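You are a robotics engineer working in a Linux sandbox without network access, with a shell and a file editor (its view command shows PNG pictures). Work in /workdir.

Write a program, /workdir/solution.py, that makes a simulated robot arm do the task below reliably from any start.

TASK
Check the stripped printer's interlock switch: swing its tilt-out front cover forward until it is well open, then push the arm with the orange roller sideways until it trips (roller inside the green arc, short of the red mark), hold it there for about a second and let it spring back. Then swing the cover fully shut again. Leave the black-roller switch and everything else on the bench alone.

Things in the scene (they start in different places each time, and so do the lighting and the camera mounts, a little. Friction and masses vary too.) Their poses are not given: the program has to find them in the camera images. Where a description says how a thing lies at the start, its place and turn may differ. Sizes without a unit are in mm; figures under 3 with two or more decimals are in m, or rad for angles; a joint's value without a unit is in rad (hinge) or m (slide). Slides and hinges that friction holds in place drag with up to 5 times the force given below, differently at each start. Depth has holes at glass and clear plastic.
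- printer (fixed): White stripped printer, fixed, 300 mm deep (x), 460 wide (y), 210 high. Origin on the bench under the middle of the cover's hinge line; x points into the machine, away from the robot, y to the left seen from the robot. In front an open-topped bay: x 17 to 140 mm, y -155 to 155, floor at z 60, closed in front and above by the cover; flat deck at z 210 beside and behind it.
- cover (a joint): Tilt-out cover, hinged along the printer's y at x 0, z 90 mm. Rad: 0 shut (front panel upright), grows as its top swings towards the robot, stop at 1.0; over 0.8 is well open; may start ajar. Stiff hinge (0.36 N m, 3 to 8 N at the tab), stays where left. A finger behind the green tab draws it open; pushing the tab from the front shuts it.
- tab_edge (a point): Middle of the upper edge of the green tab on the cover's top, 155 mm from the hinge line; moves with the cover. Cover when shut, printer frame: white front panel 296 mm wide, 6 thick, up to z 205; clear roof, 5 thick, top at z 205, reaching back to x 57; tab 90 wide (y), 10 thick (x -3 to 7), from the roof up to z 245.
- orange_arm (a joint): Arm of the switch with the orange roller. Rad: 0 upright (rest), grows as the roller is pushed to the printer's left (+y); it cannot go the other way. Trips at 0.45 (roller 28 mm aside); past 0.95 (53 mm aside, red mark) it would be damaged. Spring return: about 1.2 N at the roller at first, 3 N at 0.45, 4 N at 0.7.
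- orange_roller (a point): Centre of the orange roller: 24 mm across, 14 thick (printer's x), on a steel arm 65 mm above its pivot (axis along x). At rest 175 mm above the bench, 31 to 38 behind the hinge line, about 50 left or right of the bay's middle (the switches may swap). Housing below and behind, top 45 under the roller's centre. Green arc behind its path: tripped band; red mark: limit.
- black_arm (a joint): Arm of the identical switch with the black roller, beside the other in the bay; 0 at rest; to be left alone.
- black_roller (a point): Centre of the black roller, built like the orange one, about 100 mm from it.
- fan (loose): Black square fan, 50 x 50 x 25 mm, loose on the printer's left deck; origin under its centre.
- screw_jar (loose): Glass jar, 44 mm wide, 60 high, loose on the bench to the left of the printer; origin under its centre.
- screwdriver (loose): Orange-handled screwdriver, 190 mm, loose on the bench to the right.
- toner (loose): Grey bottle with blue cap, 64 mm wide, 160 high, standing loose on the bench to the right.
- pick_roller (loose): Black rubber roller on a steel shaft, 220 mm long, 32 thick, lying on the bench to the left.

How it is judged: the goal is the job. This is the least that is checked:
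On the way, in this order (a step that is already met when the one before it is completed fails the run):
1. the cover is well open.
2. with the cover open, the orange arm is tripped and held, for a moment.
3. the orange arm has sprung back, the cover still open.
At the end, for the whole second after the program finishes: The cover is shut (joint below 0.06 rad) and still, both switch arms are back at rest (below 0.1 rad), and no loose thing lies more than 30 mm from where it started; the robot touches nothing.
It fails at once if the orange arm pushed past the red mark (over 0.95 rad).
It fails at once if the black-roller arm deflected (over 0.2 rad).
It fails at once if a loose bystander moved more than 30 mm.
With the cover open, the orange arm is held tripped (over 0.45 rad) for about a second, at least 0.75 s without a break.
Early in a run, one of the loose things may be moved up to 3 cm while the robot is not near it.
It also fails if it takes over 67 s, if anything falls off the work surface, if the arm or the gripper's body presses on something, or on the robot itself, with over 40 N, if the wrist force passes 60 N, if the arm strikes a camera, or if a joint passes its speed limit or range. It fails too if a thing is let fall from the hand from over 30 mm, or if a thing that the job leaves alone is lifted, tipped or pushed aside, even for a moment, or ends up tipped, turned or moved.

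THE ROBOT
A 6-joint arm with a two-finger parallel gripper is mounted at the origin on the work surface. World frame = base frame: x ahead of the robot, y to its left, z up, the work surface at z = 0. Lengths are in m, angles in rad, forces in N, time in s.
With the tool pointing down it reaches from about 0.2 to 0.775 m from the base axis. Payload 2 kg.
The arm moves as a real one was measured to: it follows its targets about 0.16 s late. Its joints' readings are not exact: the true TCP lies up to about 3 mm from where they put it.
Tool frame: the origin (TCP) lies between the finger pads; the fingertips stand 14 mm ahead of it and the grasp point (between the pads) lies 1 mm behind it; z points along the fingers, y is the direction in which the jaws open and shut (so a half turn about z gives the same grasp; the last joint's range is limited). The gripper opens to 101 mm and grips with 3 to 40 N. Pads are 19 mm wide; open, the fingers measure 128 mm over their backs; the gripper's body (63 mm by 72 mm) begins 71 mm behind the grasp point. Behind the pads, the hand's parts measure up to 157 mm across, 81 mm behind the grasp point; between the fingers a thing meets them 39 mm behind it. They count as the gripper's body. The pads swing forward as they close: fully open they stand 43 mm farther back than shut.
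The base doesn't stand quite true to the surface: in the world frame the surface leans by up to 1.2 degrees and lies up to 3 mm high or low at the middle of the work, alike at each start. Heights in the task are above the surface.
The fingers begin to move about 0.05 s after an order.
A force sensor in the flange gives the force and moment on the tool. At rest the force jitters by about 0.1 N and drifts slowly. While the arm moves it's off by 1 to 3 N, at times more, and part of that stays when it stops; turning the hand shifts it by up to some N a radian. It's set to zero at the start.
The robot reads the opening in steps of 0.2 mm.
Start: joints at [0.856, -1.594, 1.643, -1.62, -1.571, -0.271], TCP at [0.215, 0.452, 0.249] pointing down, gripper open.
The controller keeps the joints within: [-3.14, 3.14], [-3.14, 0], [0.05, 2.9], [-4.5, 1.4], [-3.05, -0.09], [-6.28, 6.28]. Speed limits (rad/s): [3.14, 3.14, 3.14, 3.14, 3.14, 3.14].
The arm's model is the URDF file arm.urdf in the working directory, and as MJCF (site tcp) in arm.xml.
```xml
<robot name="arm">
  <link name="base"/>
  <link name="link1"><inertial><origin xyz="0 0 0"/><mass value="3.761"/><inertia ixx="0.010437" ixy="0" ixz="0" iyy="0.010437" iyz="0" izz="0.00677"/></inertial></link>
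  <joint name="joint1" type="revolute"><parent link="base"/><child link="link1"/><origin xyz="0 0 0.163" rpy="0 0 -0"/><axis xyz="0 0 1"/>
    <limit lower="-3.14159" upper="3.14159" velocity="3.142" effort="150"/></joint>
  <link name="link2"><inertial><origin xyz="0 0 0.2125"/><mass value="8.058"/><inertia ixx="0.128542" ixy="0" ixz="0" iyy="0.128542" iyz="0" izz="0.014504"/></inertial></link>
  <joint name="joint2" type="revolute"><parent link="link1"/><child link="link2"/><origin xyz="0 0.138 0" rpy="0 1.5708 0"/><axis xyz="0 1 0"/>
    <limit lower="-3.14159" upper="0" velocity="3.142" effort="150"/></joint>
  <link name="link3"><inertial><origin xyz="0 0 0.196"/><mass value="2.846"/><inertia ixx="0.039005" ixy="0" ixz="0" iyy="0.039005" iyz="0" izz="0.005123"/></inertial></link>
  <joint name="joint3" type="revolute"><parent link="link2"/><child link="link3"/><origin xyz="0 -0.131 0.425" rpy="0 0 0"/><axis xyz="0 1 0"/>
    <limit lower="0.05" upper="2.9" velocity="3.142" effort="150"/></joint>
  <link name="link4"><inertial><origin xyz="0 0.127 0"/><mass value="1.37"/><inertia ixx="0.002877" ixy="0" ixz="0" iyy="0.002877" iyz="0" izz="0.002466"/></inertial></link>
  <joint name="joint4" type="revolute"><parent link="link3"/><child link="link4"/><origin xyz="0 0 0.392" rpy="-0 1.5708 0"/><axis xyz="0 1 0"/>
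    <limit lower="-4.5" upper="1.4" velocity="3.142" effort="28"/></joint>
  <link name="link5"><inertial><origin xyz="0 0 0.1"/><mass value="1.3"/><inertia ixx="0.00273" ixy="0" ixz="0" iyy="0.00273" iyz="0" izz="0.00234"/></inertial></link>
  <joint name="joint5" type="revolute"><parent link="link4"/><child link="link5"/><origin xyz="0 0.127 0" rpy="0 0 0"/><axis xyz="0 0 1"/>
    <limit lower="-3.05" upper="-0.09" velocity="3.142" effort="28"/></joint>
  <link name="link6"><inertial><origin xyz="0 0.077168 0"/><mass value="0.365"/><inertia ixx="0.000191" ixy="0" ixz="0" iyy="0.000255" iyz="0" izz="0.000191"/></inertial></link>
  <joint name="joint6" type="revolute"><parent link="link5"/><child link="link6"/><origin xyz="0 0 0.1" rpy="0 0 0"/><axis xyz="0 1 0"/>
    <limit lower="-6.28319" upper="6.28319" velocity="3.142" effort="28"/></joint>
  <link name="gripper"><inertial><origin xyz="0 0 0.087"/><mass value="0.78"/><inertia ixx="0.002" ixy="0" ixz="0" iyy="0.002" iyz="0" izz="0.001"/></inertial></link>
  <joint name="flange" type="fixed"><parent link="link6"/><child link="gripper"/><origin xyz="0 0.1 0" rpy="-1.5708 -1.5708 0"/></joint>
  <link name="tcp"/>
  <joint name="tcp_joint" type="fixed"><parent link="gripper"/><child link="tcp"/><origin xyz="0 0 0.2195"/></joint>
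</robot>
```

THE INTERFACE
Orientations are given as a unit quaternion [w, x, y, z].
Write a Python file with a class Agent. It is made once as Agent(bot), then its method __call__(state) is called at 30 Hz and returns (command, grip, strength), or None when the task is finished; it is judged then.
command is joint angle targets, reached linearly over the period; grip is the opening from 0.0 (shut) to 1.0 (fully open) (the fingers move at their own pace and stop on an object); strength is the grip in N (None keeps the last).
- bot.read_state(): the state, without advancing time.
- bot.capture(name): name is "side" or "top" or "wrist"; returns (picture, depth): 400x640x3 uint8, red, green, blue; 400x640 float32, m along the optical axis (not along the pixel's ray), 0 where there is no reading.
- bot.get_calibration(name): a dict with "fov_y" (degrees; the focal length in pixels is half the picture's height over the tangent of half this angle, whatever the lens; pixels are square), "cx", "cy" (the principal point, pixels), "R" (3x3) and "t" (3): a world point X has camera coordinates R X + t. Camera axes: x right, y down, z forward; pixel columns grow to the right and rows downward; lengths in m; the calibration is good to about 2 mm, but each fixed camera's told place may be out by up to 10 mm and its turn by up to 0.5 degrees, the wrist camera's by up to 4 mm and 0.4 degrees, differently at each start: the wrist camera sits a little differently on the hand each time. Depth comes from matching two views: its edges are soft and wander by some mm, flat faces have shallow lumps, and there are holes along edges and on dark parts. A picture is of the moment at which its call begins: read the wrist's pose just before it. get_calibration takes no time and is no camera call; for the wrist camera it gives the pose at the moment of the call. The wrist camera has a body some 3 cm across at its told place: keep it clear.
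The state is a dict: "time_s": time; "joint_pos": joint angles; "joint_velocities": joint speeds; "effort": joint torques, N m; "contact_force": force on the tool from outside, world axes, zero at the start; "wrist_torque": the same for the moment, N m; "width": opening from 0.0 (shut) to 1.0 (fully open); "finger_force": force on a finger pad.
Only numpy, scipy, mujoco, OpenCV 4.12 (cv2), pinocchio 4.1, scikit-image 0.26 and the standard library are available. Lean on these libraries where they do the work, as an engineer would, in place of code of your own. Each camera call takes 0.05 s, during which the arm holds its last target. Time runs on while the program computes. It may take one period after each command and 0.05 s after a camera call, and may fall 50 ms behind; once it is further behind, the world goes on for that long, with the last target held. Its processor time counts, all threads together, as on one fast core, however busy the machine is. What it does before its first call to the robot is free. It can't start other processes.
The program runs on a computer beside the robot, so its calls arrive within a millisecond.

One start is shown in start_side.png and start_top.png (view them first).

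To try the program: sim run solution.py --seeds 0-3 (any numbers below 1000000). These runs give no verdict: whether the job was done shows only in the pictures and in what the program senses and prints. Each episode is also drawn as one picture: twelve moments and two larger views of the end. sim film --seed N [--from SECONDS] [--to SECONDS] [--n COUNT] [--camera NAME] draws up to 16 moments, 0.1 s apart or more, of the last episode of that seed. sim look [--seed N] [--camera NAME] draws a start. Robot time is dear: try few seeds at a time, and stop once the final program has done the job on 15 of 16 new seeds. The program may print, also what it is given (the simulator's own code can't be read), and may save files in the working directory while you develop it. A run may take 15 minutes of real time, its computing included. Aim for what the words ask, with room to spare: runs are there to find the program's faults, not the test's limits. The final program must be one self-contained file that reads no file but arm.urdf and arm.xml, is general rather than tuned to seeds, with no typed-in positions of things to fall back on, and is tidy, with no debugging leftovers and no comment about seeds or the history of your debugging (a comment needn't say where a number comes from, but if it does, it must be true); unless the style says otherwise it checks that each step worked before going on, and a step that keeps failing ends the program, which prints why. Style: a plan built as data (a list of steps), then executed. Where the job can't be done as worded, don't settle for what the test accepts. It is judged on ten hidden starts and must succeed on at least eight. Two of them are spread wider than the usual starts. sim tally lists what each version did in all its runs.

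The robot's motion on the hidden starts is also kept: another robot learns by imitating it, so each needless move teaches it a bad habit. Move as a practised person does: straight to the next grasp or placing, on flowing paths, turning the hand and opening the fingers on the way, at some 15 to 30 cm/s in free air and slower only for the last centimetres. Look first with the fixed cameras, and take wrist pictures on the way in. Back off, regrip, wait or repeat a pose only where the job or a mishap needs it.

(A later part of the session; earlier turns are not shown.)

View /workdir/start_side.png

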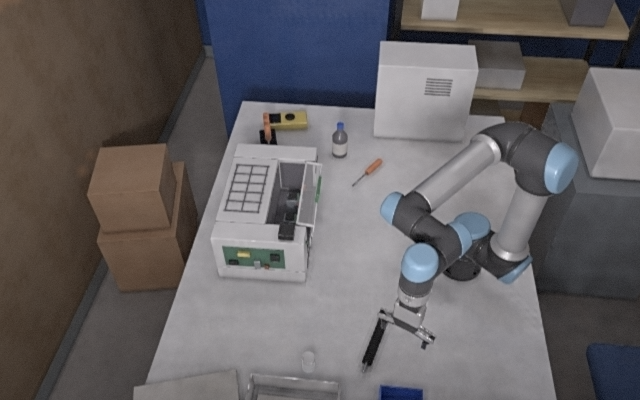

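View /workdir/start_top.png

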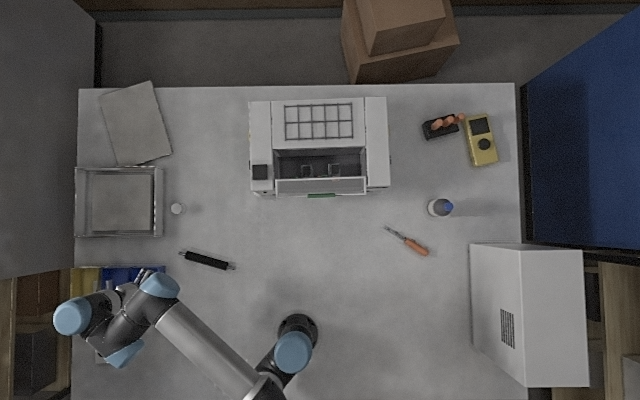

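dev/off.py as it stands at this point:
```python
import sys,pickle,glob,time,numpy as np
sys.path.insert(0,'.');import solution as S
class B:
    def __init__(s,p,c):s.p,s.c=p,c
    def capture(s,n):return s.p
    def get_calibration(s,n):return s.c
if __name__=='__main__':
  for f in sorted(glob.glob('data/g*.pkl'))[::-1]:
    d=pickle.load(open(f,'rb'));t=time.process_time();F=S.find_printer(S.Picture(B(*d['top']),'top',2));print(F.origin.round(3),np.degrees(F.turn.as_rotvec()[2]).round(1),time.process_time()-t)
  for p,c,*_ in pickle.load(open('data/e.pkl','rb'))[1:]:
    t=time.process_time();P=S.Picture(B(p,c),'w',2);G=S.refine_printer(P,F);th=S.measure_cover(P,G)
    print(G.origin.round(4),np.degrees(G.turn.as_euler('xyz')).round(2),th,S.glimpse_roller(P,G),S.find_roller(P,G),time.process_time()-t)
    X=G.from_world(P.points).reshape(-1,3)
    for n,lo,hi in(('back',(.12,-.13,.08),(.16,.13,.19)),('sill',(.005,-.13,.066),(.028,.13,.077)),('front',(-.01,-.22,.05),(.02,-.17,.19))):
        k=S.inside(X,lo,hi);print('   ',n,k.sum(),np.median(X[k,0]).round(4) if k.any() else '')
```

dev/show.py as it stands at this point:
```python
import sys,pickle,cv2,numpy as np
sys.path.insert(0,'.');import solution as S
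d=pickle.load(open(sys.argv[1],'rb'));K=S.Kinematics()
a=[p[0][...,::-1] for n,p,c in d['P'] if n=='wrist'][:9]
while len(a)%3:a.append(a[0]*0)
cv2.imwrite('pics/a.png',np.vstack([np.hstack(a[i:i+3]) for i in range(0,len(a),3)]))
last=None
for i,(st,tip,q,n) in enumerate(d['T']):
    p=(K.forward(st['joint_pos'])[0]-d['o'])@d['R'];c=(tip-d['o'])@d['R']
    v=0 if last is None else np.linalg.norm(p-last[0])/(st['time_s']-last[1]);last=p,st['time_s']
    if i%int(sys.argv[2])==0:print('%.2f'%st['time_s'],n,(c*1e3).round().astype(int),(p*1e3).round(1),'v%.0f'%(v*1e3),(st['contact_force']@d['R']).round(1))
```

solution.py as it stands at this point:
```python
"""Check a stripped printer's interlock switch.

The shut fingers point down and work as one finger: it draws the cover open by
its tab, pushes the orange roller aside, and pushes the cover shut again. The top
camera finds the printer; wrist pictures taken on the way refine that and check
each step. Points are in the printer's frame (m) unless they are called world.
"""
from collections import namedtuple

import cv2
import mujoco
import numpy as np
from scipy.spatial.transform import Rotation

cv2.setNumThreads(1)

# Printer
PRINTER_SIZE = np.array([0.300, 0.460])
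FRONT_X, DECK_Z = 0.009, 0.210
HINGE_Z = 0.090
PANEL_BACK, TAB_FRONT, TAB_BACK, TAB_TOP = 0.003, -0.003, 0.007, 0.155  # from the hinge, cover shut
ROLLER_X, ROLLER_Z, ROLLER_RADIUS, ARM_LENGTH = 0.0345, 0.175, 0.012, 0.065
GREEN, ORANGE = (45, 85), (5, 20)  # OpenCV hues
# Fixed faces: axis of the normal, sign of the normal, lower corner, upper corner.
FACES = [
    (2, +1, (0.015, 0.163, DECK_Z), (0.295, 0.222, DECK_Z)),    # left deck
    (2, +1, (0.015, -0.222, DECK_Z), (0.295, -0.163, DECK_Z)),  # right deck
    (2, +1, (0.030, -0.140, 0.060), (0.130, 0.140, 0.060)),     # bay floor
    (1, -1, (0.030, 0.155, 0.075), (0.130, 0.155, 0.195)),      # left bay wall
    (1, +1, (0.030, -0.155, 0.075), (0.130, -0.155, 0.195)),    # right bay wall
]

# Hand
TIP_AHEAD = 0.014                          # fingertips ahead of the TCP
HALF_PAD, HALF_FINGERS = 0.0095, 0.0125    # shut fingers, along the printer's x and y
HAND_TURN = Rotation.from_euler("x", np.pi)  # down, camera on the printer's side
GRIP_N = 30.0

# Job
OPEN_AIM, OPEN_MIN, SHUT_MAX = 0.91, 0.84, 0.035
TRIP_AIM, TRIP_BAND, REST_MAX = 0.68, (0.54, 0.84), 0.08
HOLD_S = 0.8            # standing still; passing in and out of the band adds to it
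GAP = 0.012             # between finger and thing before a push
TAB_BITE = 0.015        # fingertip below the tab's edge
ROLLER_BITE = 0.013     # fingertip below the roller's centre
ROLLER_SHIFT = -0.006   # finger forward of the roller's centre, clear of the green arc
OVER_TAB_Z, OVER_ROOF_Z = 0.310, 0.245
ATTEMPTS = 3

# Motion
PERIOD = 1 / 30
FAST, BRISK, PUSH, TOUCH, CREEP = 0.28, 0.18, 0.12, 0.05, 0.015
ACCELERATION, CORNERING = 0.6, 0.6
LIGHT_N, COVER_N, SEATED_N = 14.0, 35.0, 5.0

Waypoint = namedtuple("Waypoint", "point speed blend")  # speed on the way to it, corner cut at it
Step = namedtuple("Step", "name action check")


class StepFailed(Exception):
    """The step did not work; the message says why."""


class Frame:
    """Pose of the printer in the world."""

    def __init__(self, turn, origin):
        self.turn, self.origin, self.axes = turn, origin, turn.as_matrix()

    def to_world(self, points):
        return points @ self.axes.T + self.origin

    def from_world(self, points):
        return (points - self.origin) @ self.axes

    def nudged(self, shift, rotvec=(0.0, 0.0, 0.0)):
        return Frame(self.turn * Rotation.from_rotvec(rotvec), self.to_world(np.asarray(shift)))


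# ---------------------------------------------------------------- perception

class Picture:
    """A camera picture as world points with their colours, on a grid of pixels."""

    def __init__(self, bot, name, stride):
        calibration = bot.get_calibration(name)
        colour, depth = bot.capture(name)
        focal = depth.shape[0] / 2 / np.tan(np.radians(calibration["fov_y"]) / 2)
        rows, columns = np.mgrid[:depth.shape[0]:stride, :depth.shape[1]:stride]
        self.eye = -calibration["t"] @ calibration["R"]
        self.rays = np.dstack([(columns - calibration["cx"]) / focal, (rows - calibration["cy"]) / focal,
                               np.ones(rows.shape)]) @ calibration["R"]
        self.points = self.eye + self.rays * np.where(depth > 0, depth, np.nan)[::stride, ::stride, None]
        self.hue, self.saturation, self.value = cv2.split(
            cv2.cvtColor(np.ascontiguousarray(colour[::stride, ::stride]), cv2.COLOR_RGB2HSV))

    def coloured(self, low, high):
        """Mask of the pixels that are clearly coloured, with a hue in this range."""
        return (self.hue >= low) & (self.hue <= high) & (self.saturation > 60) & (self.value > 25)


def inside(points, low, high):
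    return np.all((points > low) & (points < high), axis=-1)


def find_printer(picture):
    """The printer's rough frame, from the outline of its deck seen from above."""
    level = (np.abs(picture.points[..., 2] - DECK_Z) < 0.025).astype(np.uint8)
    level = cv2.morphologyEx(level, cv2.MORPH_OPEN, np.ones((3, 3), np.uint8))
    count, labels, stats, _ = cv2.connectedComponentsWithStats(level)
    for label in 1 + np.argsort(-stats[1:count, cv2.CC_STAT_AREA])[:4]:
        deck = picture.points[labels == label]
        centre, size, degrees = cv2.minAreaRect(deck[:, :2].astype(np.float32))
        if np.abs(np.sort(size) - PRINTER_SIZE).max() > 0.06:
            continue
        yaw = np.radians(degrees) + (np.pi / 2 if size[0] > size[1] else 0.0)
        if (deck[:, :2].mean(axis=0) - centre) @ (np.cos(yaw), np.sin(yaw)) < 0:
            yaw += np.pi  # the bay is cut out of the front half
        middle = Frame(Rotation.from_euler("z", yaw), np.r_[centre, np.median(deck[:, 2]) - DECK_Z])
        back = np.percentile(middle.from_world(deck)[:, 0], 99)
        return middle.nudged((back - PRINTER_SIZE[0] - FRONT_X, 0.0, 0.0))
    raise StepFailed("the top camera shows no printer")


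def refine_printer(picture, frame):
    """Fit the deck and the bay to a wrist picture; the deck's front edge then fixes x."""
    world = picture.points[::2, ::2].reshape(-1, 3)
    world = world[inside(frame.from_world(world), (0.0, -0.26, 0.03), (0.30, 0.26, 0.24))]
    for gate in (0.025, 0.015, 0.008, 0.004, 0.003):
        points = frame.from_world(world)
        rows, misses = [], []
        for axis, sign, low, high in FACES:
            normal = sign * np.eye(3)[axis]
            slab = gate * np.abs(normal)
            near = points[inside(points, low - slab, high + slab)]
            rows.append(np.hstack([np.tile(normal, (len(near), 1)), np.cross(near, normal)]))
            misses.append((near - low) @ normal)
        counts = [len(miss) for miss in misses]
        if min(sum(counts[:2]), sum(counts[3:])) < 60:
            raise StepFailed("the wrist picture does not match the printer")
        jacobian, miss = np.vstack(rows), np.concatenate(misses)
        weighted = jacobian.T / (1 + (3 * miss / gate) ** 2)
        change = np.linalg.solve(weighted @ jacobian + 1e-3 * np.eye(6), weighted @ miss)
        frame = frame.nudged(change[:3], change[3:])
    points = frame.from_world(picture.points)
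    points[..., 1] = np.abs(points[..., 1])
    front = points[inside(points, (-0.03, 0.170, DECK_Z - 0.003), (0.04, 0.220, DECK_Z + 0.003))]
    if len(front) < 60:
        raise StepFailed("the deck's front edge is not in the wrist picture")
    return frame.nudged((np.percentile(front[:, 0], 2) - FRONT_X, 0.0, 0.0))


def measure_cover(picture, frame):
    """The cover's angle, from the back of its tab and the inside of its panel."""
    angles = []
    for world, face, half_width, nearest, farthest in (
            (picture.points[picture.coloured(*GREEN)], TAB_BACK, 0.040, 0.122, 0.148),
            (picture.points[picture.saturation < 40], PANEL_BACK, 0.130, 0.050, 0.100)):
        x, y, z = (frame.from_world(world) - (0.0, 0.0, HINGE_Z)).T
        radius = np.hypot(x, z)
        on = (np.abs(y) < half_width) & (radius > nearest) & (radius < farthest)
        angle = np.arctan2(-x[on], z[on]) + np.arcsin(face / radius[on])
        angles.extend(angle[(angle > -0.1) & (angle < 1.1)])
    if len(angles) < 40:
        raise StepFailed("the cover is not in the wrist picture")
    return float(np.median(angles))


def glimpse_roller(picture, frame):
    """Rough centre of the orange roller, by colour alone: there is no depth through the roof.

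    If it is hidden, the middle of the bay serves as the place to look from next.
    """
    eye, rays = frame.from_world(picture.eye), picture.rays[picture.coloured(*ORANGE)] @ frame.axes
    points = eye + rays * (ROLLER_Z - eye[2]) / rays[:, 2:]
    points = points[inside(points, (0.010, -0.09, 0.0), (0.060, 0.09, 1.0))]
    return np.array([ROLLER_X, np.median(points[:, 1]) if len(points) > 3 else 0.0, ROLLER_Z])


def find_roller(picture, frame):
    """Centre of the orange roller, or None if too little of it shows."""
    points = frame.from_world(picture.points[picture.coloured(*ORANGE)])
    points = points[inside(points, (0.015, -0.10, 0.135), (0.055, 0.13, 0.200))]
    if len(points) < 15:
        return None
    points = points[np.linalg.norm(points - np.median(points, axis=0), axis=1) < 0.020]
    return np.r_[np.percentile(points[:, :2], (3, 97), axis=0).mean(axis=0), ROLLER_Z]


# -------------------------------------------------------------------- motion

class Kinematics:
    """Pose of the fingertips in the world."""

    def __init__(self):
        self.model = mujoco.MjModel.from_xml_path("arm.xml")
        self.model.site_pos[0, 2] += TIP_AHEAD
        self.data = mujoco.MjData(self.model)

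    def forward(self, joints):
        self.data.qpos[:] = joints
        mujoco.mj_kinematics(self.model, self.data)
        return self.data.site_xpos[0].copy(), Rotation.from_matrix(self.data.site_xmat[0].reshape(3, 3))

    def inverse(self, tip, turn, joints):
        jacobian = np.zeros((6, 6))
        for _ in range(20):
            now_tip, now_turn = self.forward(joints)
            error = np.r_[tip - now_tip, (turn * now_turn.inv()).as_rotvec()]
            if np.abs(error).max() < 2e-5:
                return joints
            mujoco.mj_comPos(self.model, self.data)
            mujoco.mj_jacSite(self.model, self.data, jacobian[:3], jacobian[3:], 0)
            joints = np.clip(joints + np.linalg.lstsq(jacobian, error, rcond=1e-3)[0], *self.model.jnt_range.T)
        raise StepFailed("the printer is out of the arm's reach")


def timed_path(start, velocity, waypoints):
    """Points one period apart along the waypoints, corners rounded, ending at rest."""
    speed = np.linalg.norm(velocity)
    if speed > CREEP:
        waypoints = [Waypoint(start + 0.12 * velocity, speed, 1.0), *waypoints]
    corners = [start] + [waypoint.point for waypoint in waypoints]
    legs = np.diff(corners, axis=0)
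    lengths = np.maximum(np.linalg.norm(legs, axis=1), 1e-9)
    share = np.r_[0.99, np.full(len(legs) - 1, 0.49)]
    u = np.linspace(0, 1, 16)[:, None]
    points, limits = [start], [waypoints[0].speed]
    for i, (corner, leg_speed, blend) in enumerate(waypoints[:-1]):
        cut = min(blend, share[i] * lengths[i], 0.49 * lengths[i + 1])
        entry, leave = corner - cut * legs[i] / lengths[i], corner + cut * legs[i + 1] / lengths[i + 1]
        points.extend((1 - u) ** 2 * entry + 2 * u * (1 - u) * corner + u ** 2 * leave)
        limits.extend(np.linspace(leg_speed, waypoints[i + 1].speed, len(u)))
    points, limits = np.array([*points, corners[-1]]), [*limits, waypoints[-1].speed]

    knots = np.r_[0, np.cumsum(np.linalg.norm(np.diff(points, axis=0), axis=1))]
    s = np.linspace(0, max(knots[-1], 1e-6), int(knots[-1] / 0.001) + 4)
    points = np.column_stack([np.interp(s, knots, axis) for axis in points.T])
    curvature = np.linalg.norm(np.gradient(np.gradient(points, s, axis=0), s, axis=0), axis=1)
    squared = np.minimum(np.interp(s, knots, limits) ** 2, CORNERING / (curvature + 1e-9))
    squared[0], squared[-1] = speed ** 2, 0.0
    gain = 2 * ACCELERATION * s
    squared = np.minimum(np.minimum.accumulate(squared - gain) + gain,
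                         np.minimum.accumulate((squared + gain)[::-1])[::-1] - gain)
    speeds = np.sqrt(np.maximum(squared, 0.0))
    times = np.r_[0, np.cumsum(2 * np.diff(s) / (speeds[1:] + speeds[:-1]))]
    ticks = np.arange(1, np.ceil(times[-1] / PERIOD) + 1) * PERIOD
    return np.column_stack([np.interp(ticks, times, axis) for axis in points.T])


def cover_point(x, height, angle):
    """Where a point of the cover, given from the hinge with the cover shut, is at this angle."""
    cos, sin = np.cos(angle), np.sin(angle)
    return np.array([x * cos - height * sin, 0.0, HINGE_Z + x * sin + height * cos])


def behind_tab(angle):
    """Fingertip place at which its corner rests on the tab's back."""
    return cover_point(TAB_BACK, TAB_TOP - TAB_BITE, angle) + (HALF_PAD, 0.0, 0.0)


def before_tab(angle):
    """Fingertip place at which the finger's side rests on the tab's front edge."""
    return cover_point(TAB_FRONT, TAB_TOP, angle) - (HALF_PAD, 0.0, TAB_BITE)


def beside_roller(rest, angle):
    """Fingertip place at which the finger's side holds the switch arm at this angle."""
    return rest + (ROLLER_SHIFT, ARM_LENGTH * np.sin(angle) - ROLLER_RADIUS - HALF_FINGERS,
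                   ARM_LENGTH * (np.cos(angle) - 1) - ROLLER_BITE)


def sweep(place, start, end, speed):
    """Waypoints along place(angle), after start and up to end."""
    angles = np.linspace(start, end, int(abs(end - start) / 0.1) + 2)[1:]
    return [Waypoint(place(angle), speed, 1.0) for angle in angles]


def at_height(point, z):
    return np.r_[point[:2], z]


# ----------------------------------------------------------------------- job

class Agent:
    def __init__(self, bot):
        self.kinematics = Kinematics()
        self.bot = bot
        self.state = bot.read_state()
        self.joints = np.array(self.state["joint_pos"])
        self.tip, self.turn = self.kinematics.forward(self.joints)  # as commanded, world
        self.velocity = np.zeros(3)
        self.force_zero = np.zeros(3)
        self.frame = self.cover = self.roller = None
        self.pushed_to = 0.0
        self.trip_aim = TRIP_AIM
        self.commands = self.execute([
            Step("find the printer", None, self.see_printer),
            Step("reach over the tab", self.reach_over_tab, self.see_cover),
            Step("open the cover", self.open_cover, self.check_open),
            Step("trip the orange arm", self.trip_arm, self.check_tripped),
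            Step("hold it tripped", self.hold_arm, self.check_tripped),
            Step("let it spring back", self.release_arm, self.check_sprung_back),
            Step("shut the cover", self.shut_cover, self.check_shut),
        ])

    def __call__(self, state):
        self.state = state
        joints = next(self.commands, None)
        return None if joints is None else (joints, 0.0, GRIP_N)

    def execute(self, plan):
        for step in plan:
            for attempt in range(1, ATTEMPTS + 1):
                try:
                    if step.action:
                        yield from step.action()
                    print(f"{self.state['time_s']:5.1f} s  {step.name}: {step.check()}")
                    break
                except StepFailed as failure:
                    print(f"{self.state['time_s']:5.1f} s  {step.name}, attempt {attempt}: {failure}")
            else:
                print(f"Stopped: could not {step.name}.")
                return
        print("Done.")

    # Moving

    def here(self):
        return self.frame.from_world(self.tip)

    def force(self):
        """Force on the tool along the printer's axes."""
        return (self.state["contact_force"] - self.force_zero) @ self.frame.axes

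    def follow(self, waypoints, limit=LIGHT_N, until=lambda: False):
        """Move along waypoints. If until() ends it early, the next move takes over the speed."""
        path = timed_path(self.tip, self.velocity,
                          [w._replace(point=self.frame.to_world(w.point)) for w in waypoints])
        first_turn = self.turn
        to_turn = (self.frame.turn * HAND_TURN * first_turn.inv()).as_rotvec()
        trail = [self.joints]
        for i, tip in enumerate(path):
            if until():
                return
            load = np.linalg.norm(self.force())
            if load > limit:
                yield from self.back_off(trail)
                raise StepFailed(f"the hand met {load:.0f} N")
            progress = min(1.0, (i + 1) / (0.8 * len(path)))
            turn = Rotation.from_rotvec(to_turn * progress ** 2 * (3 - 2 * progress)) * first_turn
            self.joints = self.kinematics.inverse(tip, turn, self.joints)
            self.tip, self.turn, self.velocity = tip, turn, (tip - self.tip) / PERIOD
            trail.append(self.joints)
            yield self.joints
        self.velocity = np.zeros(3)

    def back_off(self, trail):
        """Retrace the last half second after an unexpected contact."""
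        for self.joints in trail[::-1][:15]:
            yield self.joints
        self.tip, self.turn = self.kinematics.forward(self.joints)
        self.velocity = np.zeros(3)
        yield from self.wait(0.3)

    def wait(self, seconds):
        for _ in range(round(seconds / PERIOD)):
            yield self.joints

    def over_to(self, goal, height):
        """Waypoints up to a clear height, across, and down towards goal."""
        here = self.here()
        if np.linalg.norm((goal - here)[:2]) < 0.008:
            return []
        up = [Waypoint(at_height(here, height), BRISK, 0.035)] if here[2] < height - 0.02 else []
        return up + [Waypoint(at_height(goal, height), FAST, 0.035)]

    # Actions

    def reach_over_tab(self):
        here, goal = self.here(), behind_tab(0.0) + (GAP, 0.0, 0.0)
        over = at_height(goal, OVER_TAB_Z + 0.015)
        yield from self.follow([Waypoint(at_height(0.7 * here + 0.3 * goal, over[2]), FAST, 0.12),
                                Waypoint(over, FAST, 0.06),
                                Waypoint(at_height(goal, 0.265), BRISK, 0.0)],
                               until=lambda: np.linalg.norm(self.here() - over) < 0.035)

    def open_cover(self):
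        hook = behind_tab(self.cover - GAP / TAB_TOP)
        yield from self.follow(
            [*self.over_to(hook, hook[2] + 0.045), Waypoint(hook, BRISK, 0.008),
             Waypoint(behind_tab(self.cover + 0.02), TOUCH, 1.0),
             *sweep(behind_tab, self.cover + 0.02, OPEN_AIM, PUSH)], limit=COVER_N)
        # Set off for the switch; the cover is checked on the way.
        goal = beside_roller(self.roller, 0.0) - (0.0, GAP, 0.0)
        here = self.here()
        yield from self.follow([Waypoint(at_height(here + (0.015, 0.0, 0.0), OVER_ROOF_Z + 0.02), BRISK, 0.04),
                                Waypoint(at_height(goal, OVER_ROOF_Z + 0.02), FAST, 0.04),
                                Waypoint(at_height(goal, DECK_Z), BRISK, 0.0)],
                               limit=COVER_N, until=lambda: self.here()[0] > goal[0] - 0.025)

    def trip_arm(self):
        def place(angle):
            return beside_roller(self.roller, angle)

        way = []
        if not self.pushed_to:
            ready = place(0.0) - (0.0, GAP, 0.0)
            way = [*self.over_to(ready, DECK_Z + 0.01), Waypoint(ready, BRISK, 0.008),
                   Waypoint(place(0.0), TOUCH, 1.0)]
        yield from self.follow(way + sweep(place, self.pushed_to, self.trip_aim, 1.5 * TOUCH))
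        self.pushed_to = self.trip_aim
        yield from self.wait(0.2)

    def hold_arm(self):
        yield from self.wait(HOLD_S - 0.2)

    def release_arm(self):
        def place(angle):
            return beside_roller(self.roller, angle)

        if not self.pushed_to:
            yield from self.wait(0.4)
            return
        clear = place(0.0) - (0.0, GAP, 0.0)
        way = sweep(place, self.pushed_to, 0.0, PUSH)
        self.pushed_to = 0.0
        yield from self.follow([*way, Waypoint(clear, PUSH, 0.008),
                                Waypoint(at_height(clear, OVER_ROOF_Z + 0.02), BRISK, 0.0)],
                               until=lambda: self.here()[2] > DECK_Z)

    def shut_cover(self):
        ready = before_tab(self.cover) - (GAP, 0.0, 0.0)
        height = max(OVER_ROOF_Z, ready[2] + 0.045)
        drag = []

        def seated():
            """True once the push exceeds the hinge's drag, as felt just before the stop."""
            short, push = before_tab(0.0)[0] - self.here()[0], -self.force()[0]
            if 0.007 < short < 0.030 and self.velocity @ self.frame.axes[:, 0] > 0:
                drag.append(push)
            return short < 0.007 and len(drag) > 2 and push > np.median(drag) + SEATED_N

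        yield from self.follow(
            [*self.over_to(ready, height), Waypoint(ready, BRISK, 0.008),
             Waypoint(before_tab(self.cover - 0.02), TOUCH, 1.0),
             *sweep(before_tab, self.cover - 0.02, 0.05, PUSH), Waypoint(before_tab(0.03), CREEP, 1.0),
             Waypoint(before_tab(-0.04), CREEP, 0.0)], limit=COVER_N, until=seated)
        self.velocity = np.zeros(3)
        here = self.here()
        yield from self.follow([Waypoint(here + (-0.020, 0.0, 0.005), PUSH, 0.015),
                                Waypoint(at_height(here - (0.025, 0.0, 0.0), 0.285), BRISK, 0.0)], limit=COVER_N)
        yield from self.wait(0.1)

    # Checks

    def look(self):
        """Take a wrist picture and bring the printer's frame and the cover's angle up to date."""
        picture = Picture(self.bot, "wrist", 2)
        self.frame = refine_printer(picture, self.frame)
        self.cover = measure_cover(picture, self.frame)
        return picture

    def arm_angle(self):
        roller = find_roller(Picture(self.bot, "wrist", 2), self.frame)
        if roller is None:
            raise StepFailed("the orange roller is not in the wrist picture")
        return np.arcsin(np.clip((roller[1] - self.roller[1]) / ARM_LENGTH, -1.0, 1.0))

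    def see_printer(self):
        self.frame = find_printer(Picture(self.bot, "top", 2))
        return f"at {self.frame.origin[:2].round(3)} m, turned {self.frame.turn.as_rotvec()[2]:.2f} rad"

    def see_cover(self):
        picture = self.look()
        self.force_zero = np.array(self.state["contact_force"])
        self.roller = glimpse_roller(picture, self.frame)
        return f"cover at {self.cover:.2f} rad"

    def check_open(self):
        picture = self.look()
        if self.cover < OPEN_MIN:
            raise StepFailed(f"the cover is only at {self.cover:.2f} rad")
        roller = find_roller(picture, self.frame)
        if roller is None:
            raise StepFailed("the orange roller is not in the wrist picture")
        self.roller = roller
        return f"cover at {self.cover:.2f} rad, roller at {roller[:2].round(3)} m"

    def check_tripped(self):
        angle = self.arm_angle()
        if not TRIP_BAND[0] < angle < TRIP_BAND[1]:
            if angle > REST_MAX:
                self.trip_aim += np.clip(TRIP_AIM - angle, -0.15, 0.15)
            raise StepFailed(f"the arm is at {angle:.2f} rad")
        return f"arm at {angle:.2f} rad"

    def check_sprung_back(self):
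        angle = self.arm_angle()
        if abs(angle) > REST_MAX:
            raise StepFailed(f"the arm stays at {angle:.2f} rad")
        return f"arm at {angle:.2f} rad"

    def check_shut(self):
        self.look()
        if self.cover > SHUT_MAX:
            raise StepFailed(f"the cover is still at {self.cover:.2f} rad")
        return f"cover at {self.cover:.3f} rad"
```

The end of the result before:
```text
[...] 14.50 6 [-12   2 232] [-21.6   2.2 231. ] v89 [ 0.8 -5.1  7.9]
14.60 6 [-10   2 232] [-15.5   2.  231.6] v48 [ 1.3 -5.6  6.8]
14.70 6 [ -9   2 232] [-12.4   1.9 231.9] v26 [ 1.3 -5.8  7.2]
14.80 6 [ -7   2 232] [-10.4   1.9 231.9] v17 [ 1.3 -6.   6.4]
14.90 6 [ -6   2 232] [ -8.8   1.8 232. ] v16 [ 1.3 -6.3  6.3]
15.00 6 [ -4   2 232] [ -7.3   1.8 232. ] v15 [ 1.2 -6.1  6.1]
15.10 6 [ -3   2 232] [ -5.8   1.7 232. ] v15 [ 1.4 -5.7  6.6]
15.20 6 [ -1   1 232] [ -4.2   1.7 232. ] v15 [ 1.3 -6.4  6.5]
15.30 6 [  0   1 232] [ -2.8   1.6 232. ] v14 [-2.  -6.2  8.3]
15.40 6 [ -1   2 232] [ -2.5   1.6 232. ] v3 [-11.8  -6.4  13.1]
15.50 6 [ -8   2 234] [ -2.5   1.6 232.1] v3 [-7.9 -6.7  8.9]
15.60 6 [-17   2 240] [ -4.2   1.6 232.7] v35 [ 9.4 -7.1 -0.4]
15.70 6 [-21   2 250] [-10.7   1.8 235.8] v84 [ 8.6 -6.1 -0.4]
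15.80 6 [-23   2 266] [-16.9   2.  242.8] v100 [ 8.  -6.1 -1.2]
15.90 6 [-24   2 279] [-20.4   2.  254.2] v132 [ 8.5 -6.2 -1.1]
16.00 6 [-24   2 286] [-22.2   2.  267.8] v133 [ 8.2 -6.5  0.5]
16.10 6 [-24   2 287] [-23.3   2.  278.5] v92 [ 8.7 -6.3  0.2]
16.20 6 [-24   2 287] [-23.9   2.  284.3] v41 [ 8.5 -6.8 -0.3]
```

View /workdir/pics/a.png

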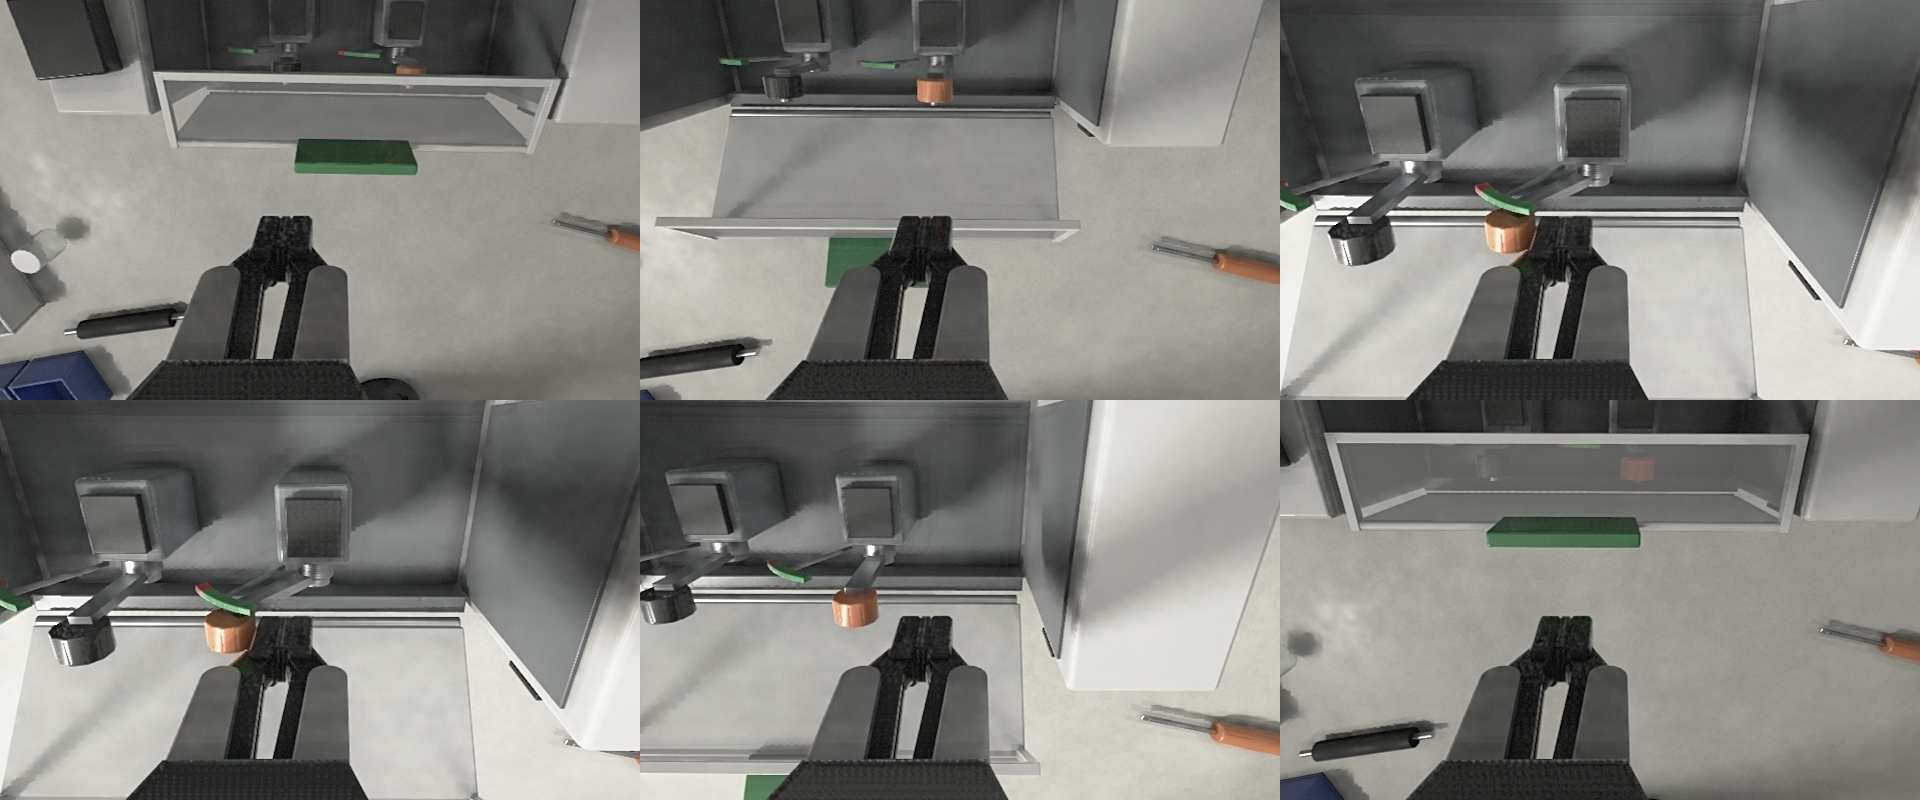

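```bash
cd /workdir; python - <<'E'
s=open('solution.py').read()
def rep(a,b):
    global s
    assert s.count(a)==1,a
    s=s.replace(a,b)
rep("from collections import namedtuple","from collections import deque, namedtuple")
rep("from scipy.spatial","from scipy.ndimage import uniform_filter1d\nfrom scipy.spatial")
rep("# right bay wall\n","# right bay wall\n    (0, +1, (0.017, -0.140, 0.066), (0.017, 0.140, 0.078)),     # inside of the sill\n")
rep('''    """Fit the deck and the bay to a wrist picture; the deck's front edge then fixes x."""''','''    """Fit the printer's faces and the deck's two front edges to a wrist picture."""''')
a=s.index("    world = picture.points[::2, ::2]");b=s.index("def measure_cover")
s=s[:a]+'''    world = picture.points[inside(frame.from_world(picture.points), (-0.03, -0.26, 0.03), (0.30, 0.26, 0.24))]
    for gate in (0.025, 0.015, 0.008, 0.004, 0.003, 0.003):
        points = frame.from_world(world)
        sparse = points[::5]
        matches = []  # points, the normal of their face, and their distances from it
        for axis, sign, low, high in FACES:
            normal = sign * np.eye(3)[axis]
            slab = (gate if axis else min(gate, 0.004)) * np.abs(normal)
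            near = sparse[inside(sparse, low - slab, high + slab)]
            matches.append((near, normal, (near - low) @ normal))
        counts = [len(near) for near, _, _ in matches]
        if min(sum(counts[:2]), sum(counts[3:5])) < 40:
            raise StepFailed("the wrist picture does not match the printer")
        deck = points[np.abs(points[:, 2] - DECK_Z) < gate]
        for y in (-0.195, 0.195):
            strip = deck[(np.abs(deck[:, 1] - y) < 0.022) & (deck[:, 0] < 0.04), 0]
            if len(strip) > 80 and gate < 0.01:
                edge = np.tile((np.percentile(strip, 2), y, DECK_Z), (EDGE_WEIGHT, 1))
                matches.append((edge, np.eye(3)[0], edge[:, 0] - FRONT_X))
        jacobian = np.vstack([np.hstack([np.broadcast_to(normal, near.shape), np.cross(near, normal)])
                              for near, normal, _ in matches])
        miss = np.concatenate([distances for _, _, distances in matches])
        weighted = jacobian.T / (1 + (2 * miss / gate) ** 2)
        change = np.linalg.solve(weighted @ jacobian + 0.02 * np.eye(6), weighted @ miss)
        frame = frame.nudged(change[:3], change[3:])
    return frame


def finger_offset(picture, tip, turn):
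    """How far from their modelled place the wrist camera sees the shut pads, in the tool frame."""
    points = Frame(turn, tip).from_world(picture.points)
    pads = points[inside(points, (0.002, -0.022, -0.025), (0.017, 0.022, -0.010))]
    if len(pads) < 40:
        return np.zeros(3)
    face = np.median(pads[:, 0])
    across = pads[np.abs(pads[:, 0] - face) < 0.002, 1]
    return np.clip((face - HALF_PAD, np.percentile(across, (2, 98)).mean(), 0.0), -0.006, 0.006)


'''+s[b:]
rep("]\n\n# Hand","]\nEDGE_WEIGHT = 100  # a deck edge counts as this many face points\n\n# Hand")
rep('''        self.model.site_pos[0, 2] += TIP_AHEAD
        self.data = mujoco.MjData(self.model)
''','''        self.data = mujoco.MjData(self.model)
        self.shift_tip((0.0, 0.0, TIP_AHEAD))

    def shift_tip(self, offset):
        self.model.site_pos[0] += offset
''')
rep("u = np.linspace(0, 1, 16)","u = np.linspace(0, 1, 48)")
rep("CORNERING / (curvature + 1e-9))","CORNERING / (uniform_filter1d(curvature, 5) + 1e-9))")
rep('''    """Fingertip place at which the finger's side rests on the tab's front edge."""
    return cover_point(TAB_FRONT, TAB_TOP, angle) - (HALF_PAD, 0.0, TAB_BITE)
''','''    """Fingertip place at which the finger's side rests on the tab's front edge.

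    The finger starts low and slides up the edge as the cover shuts, so that friction
    lifts the tab along its arc. Sliding the other way, it would wedge against the hinge.
    """
    bite = SHUT_BITE + SHUT_SLIDE * max(angle, 0.0) ** 2
    return cover_point(TAB_FRONT, TAB_TOP, angle) - (HALF_PAD, 0.0, bite)
''')
rep("TAB_BITE = 0.015        # fingertip below the tab's edge\n","OPEN_BITE = 0.015       # fingertip below the tab's edge when opening\nSHUT_BITE = 0.010       # the same at the end of shutting\nSHUT_SLIDE = 0.020      # more of it per rad squared of opening\n")
rep("TAB_TOP - TAB_BITE","TAB_TOP - OPEN_BITE")
rep("HOLD_S = 0.8 ","HOLD_S = 0.7 ")
rep("LIGHT_N, COVER_N, SEATED_N = 14.0, 35.0, 5.0","LIGHT_N, TURNING_N, COVER_N, SEATED_N = 14.0, 25.0, 35.0, 4.0  # the sensor drifts as the hand turns")
rep("        self.force_zero = np.zeros(3)\n","        self.force_zero = np.zeros(3)\n        self.recent_forces = deque(maxlen=8)\n")
rep("        self.state = state\n","        self.state = state\n        self.recent_forces.append(np.array(state[\"contact_force\"]))\n")
rep("until=lambda: np.linalg.norm(self.here() - over) < 0.035)","limit=TURNING_N, until=lambda: np.linalg.norm(self.here() - over) < 0.03)")
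rep('''        yield from self.wait(HOLD_S - 0.2)
''','''        if self.pushed_to != self.trip_aim:
            yield from self.trip_arm()
        yield from self.wait(HOLD_S - 0.2)
''')
a=s.index("    def release_arm");b=s.index("    def shut_cover")
s=s[:a]+'''    def release_arm(self):
        if not self.pushed_to:
            yield from self.wait(0.4)
            return
        self.pushed_to = 0.0
        # Drawn back level, so that the roller slides freely up the finger.
        clear = at_height(beside_roller(self.roller, 0.0) - (0.0, GAP, 0.0), self.here()[2] + 0.003)
        yield from self.follow([Waypoint(clear, PUSH, 0.012),
                                Waypoint(at_height(clear, OVER_ROOF_Z + 0.02), BRISK, 0.0)],
                               until=lambda: self.here()[2] > DECK_Z - 0.015)

'''+s[b:]
rep('''        ready = before_tab(self.cover) - (GAP, 0.0, 0.0)
        height = max(OVER_ROOF_Z, ready[2] + 0.045)
''','''        ready = before_tab(self.cover + 0.04) - (GAP - 0.004, 0.0, 0.005)
        height = max(OVER_ROOF_Z, ready[2] + 0.05)
''')
rep('''             Waypoint(before_tab(self.cover - 0.02), TOUCH, 1.0),
             *sweep(before_tab, self.cover - 0.02, 0.05, PUSH),''','''             Waypoint(before_tab(self.cover + 0.04), TOUCH, 1.0),
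             Waypoint(before_tab(self.cover - 0.04), TOUCH, 1.0),
             *sweep(before_tab, self.cover - 0.04, 0.05, PUSH),''')
a=s.index("    def look(self)");b=s.index("    def see_printer")
s=s[:a]+'''    def wrist_picture(self):
        return Picture(self.bot, "wrist", 2)

    def see_roller(self, picture):
        roller = find_roller(picture, self.frame)
        if roller is None:
            raise StepFailed("the orange roller is not in the wrist picture")
        return roller

    def arm_angle(self, roller):
        return np.arcsin(np.clip((roller[1] - self.roller[1]) / ARM_LENGTH, -1.0, 1.0))

'''+s[b:]
a=s.index("    def see_cover")
s=s[:a]+'''    def see_cover(self):
        hand = self.kinematics.forward(self.bot.read_state()["joint_pos"])
        picture = self.wrist_picture()
        self.frame = refine_printer(picture, self.frame)
        self.cover = measure_cover(picture, self.frame)
        self.roller = glimpse_roller(picture, self.frame)
        # Steering the fingers as the camera sees them cancels the error of its mount.
        self.kinematics.shift_tip(finger_offset(picture, *hand))
        self.tip, self.turn = self.kinematics.forward(self.joints)
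        self.force_zero = np.mean(self.recent_forces, axis=0)
        return f"cover at {self.cover:.2f} rad"

    def check_open(self):
        picture = self.wrist_picture()
        self.frame = refine_printer(picture, self.frame)
        self.cover = measure_cover(picture, self.frame)
        if self.cover < OPEN_MIN:
            raise StepFailed(f"the cover is only at {self.cover:.2f} rad")
        self.roller = self.see_roller(picture)
        return f"cover at {self.cover:.2f} rad, roller at {self.roller[:2].round(3)} m"

    def check_tripped(self):
        roller = self.see_roller(self.wrist_picture())
        angle = self.arm_angle(roller)
        if TRIP_BAND[0] < angle < TRIP_BAND[1]:
            return f"arm at {angle:.2f} rad"
        if angle < REST_MAX:  # missed it: start afresh from where it is seen now
            self.roller, self.pushed_to = roller, 0.0
        else:
            self.trip_aim = min(self.trip_aim + TRIP_AIM - angle, TRIP_BAND[1])
        raise StepFailed(f"the arm is at {angle:.2f} rad")

    def check_sprung_back(self):
        angle = self.arm_angle(self.see_roller(self.wrist_picture()))
        if abs(angle) > REST_MAX:
            raise StepFailed(f"the arm stays at {angle:.2f} rad")
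        return f"arm at {angle:.2f} rad"

    def check_shut(self):
        self.cover = measure_cover(self.wrist_picture(), self.frame)
        if self.cover > SHUT_MAX:
            raise StepFailed(f"the cover is still at {self.cover:.2f} rad")
        return f"cover at {self.cover:.3f} rad"
'''
open('solution.py','w').write(s)
E
cat > dev/off2.py <<'E'
import sys,pickle,glob,time,numpy as np,cv2
sys.path.insert(0,'.');sys.path.insert(0,'dev');import solution as S
from off import B
np.set_printoptions(suppress=True,linewidth=170)
for f in sys.argv[1:]:
    d=pickle.load(open(f,'rb'));K=S.Kinematics();print(f)
    F=S.find_printer(S.Picture(B(*d['P'][0][1:]),'t',2));print('top',(F.origin*1e3).round(1),np.degrees(F.turn.as_euler('xyz')).round(2))
    for i,(n,p,c) in enumerate(d['P'][1:],1):
        st=[t[0] for t in d['T'] if t[3]>i][0]
        t=time.process_time();P=S.Picture(B(p,c),'w',2)
        try: G=S.refine_printer(P,F)
        except S.StepFailed: G=F
        if i<3:F=G
        try: th=S.measure_cover(P,F)
        except S.StepFailed: th=np.nan
        r=S.find_roller(P,F)
        print(i,(G.origin*1e3).round(1),np.degrees(G.turn.as_euler('xyz')).round(2),'th %.3f'%th,None if r is None else (r[:2]*1e3).round(1),'gl %.0f'%(S.glimpse_roller(P,F)[1]*1e3),(S.finger_offset(P,*K.forward(st['joint_pos']))*1e3).round(1),'%.3f'%(time.process_time()-t))
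E
python dev/off2.py data/r_*
python - <<'E'
import sys,pickle,glob,cv2,numpy as np
d=pickle.load(open(glob.glob('data/r_*')[0],'rb'));im=d['P'][3][1][0][170:290,170:330];h=cv2.cvtColor(im,cv2.COLOR_RGB2HSV)
m=(h[...,0]>=5)&(h[...,0]<=20)&(h[...,1]>60)&(h[...,2]>25)
g=lambda a:np.dstack([a]*3)
cv2.imwrite('pics/a.png',cv2.resize(np.vstack([np.hstack([im[...,::-1],g(m.astype('uint8')*255)]),np.hstack([g(h[...,1]),g(h[...,2])])]),None,fx=4,fy=4,interpolation=0))
E
```

View /workdir/pics/a.png

```text
data/r_596_-53.pkl
top [599.4 -44.5   6.1] [  0.     0.   -14.43]
1 [603.4 -50.4   3.7] [ -0.12  -1.26 -13.86] th 0.154 [ 40.4 -48.1] gl -46 [-1.6  2.7  0. ] 0.038
2 [601.5 -52.5   4.8] [  0.1   -0.71 -14.22] th 0.903 [ 35.9 -45.1] gl -44 [-1.5  2.7  0. ] 0.042
3 [603.2 -49.5   5.7] [ -0.11  -0.67 -13.95] th 0.890 [36.3 -8.6] gl -10 [-1.4 -1.8  0. ] 0.053
4 [603.3 -49.6   5.7] [ -0.1   -0.67 -13.91] th 0.890 [36.7 -8.3] gl -10 [-1.3 -1.8  0. ] 0.056
5 [603.  -48.3   5.8] [  0.13  -0.62 -14.1 ] th 0.894 [ 36.9 -45.4] gl -45 [-1.6  2.7  0. ] 0.048
6 [602.9 -53.9   3.3] [ -0.14  -1.51 -13.88] th -0.004 None gl 0 [-1.6  2.7  0. ] 0.029
```

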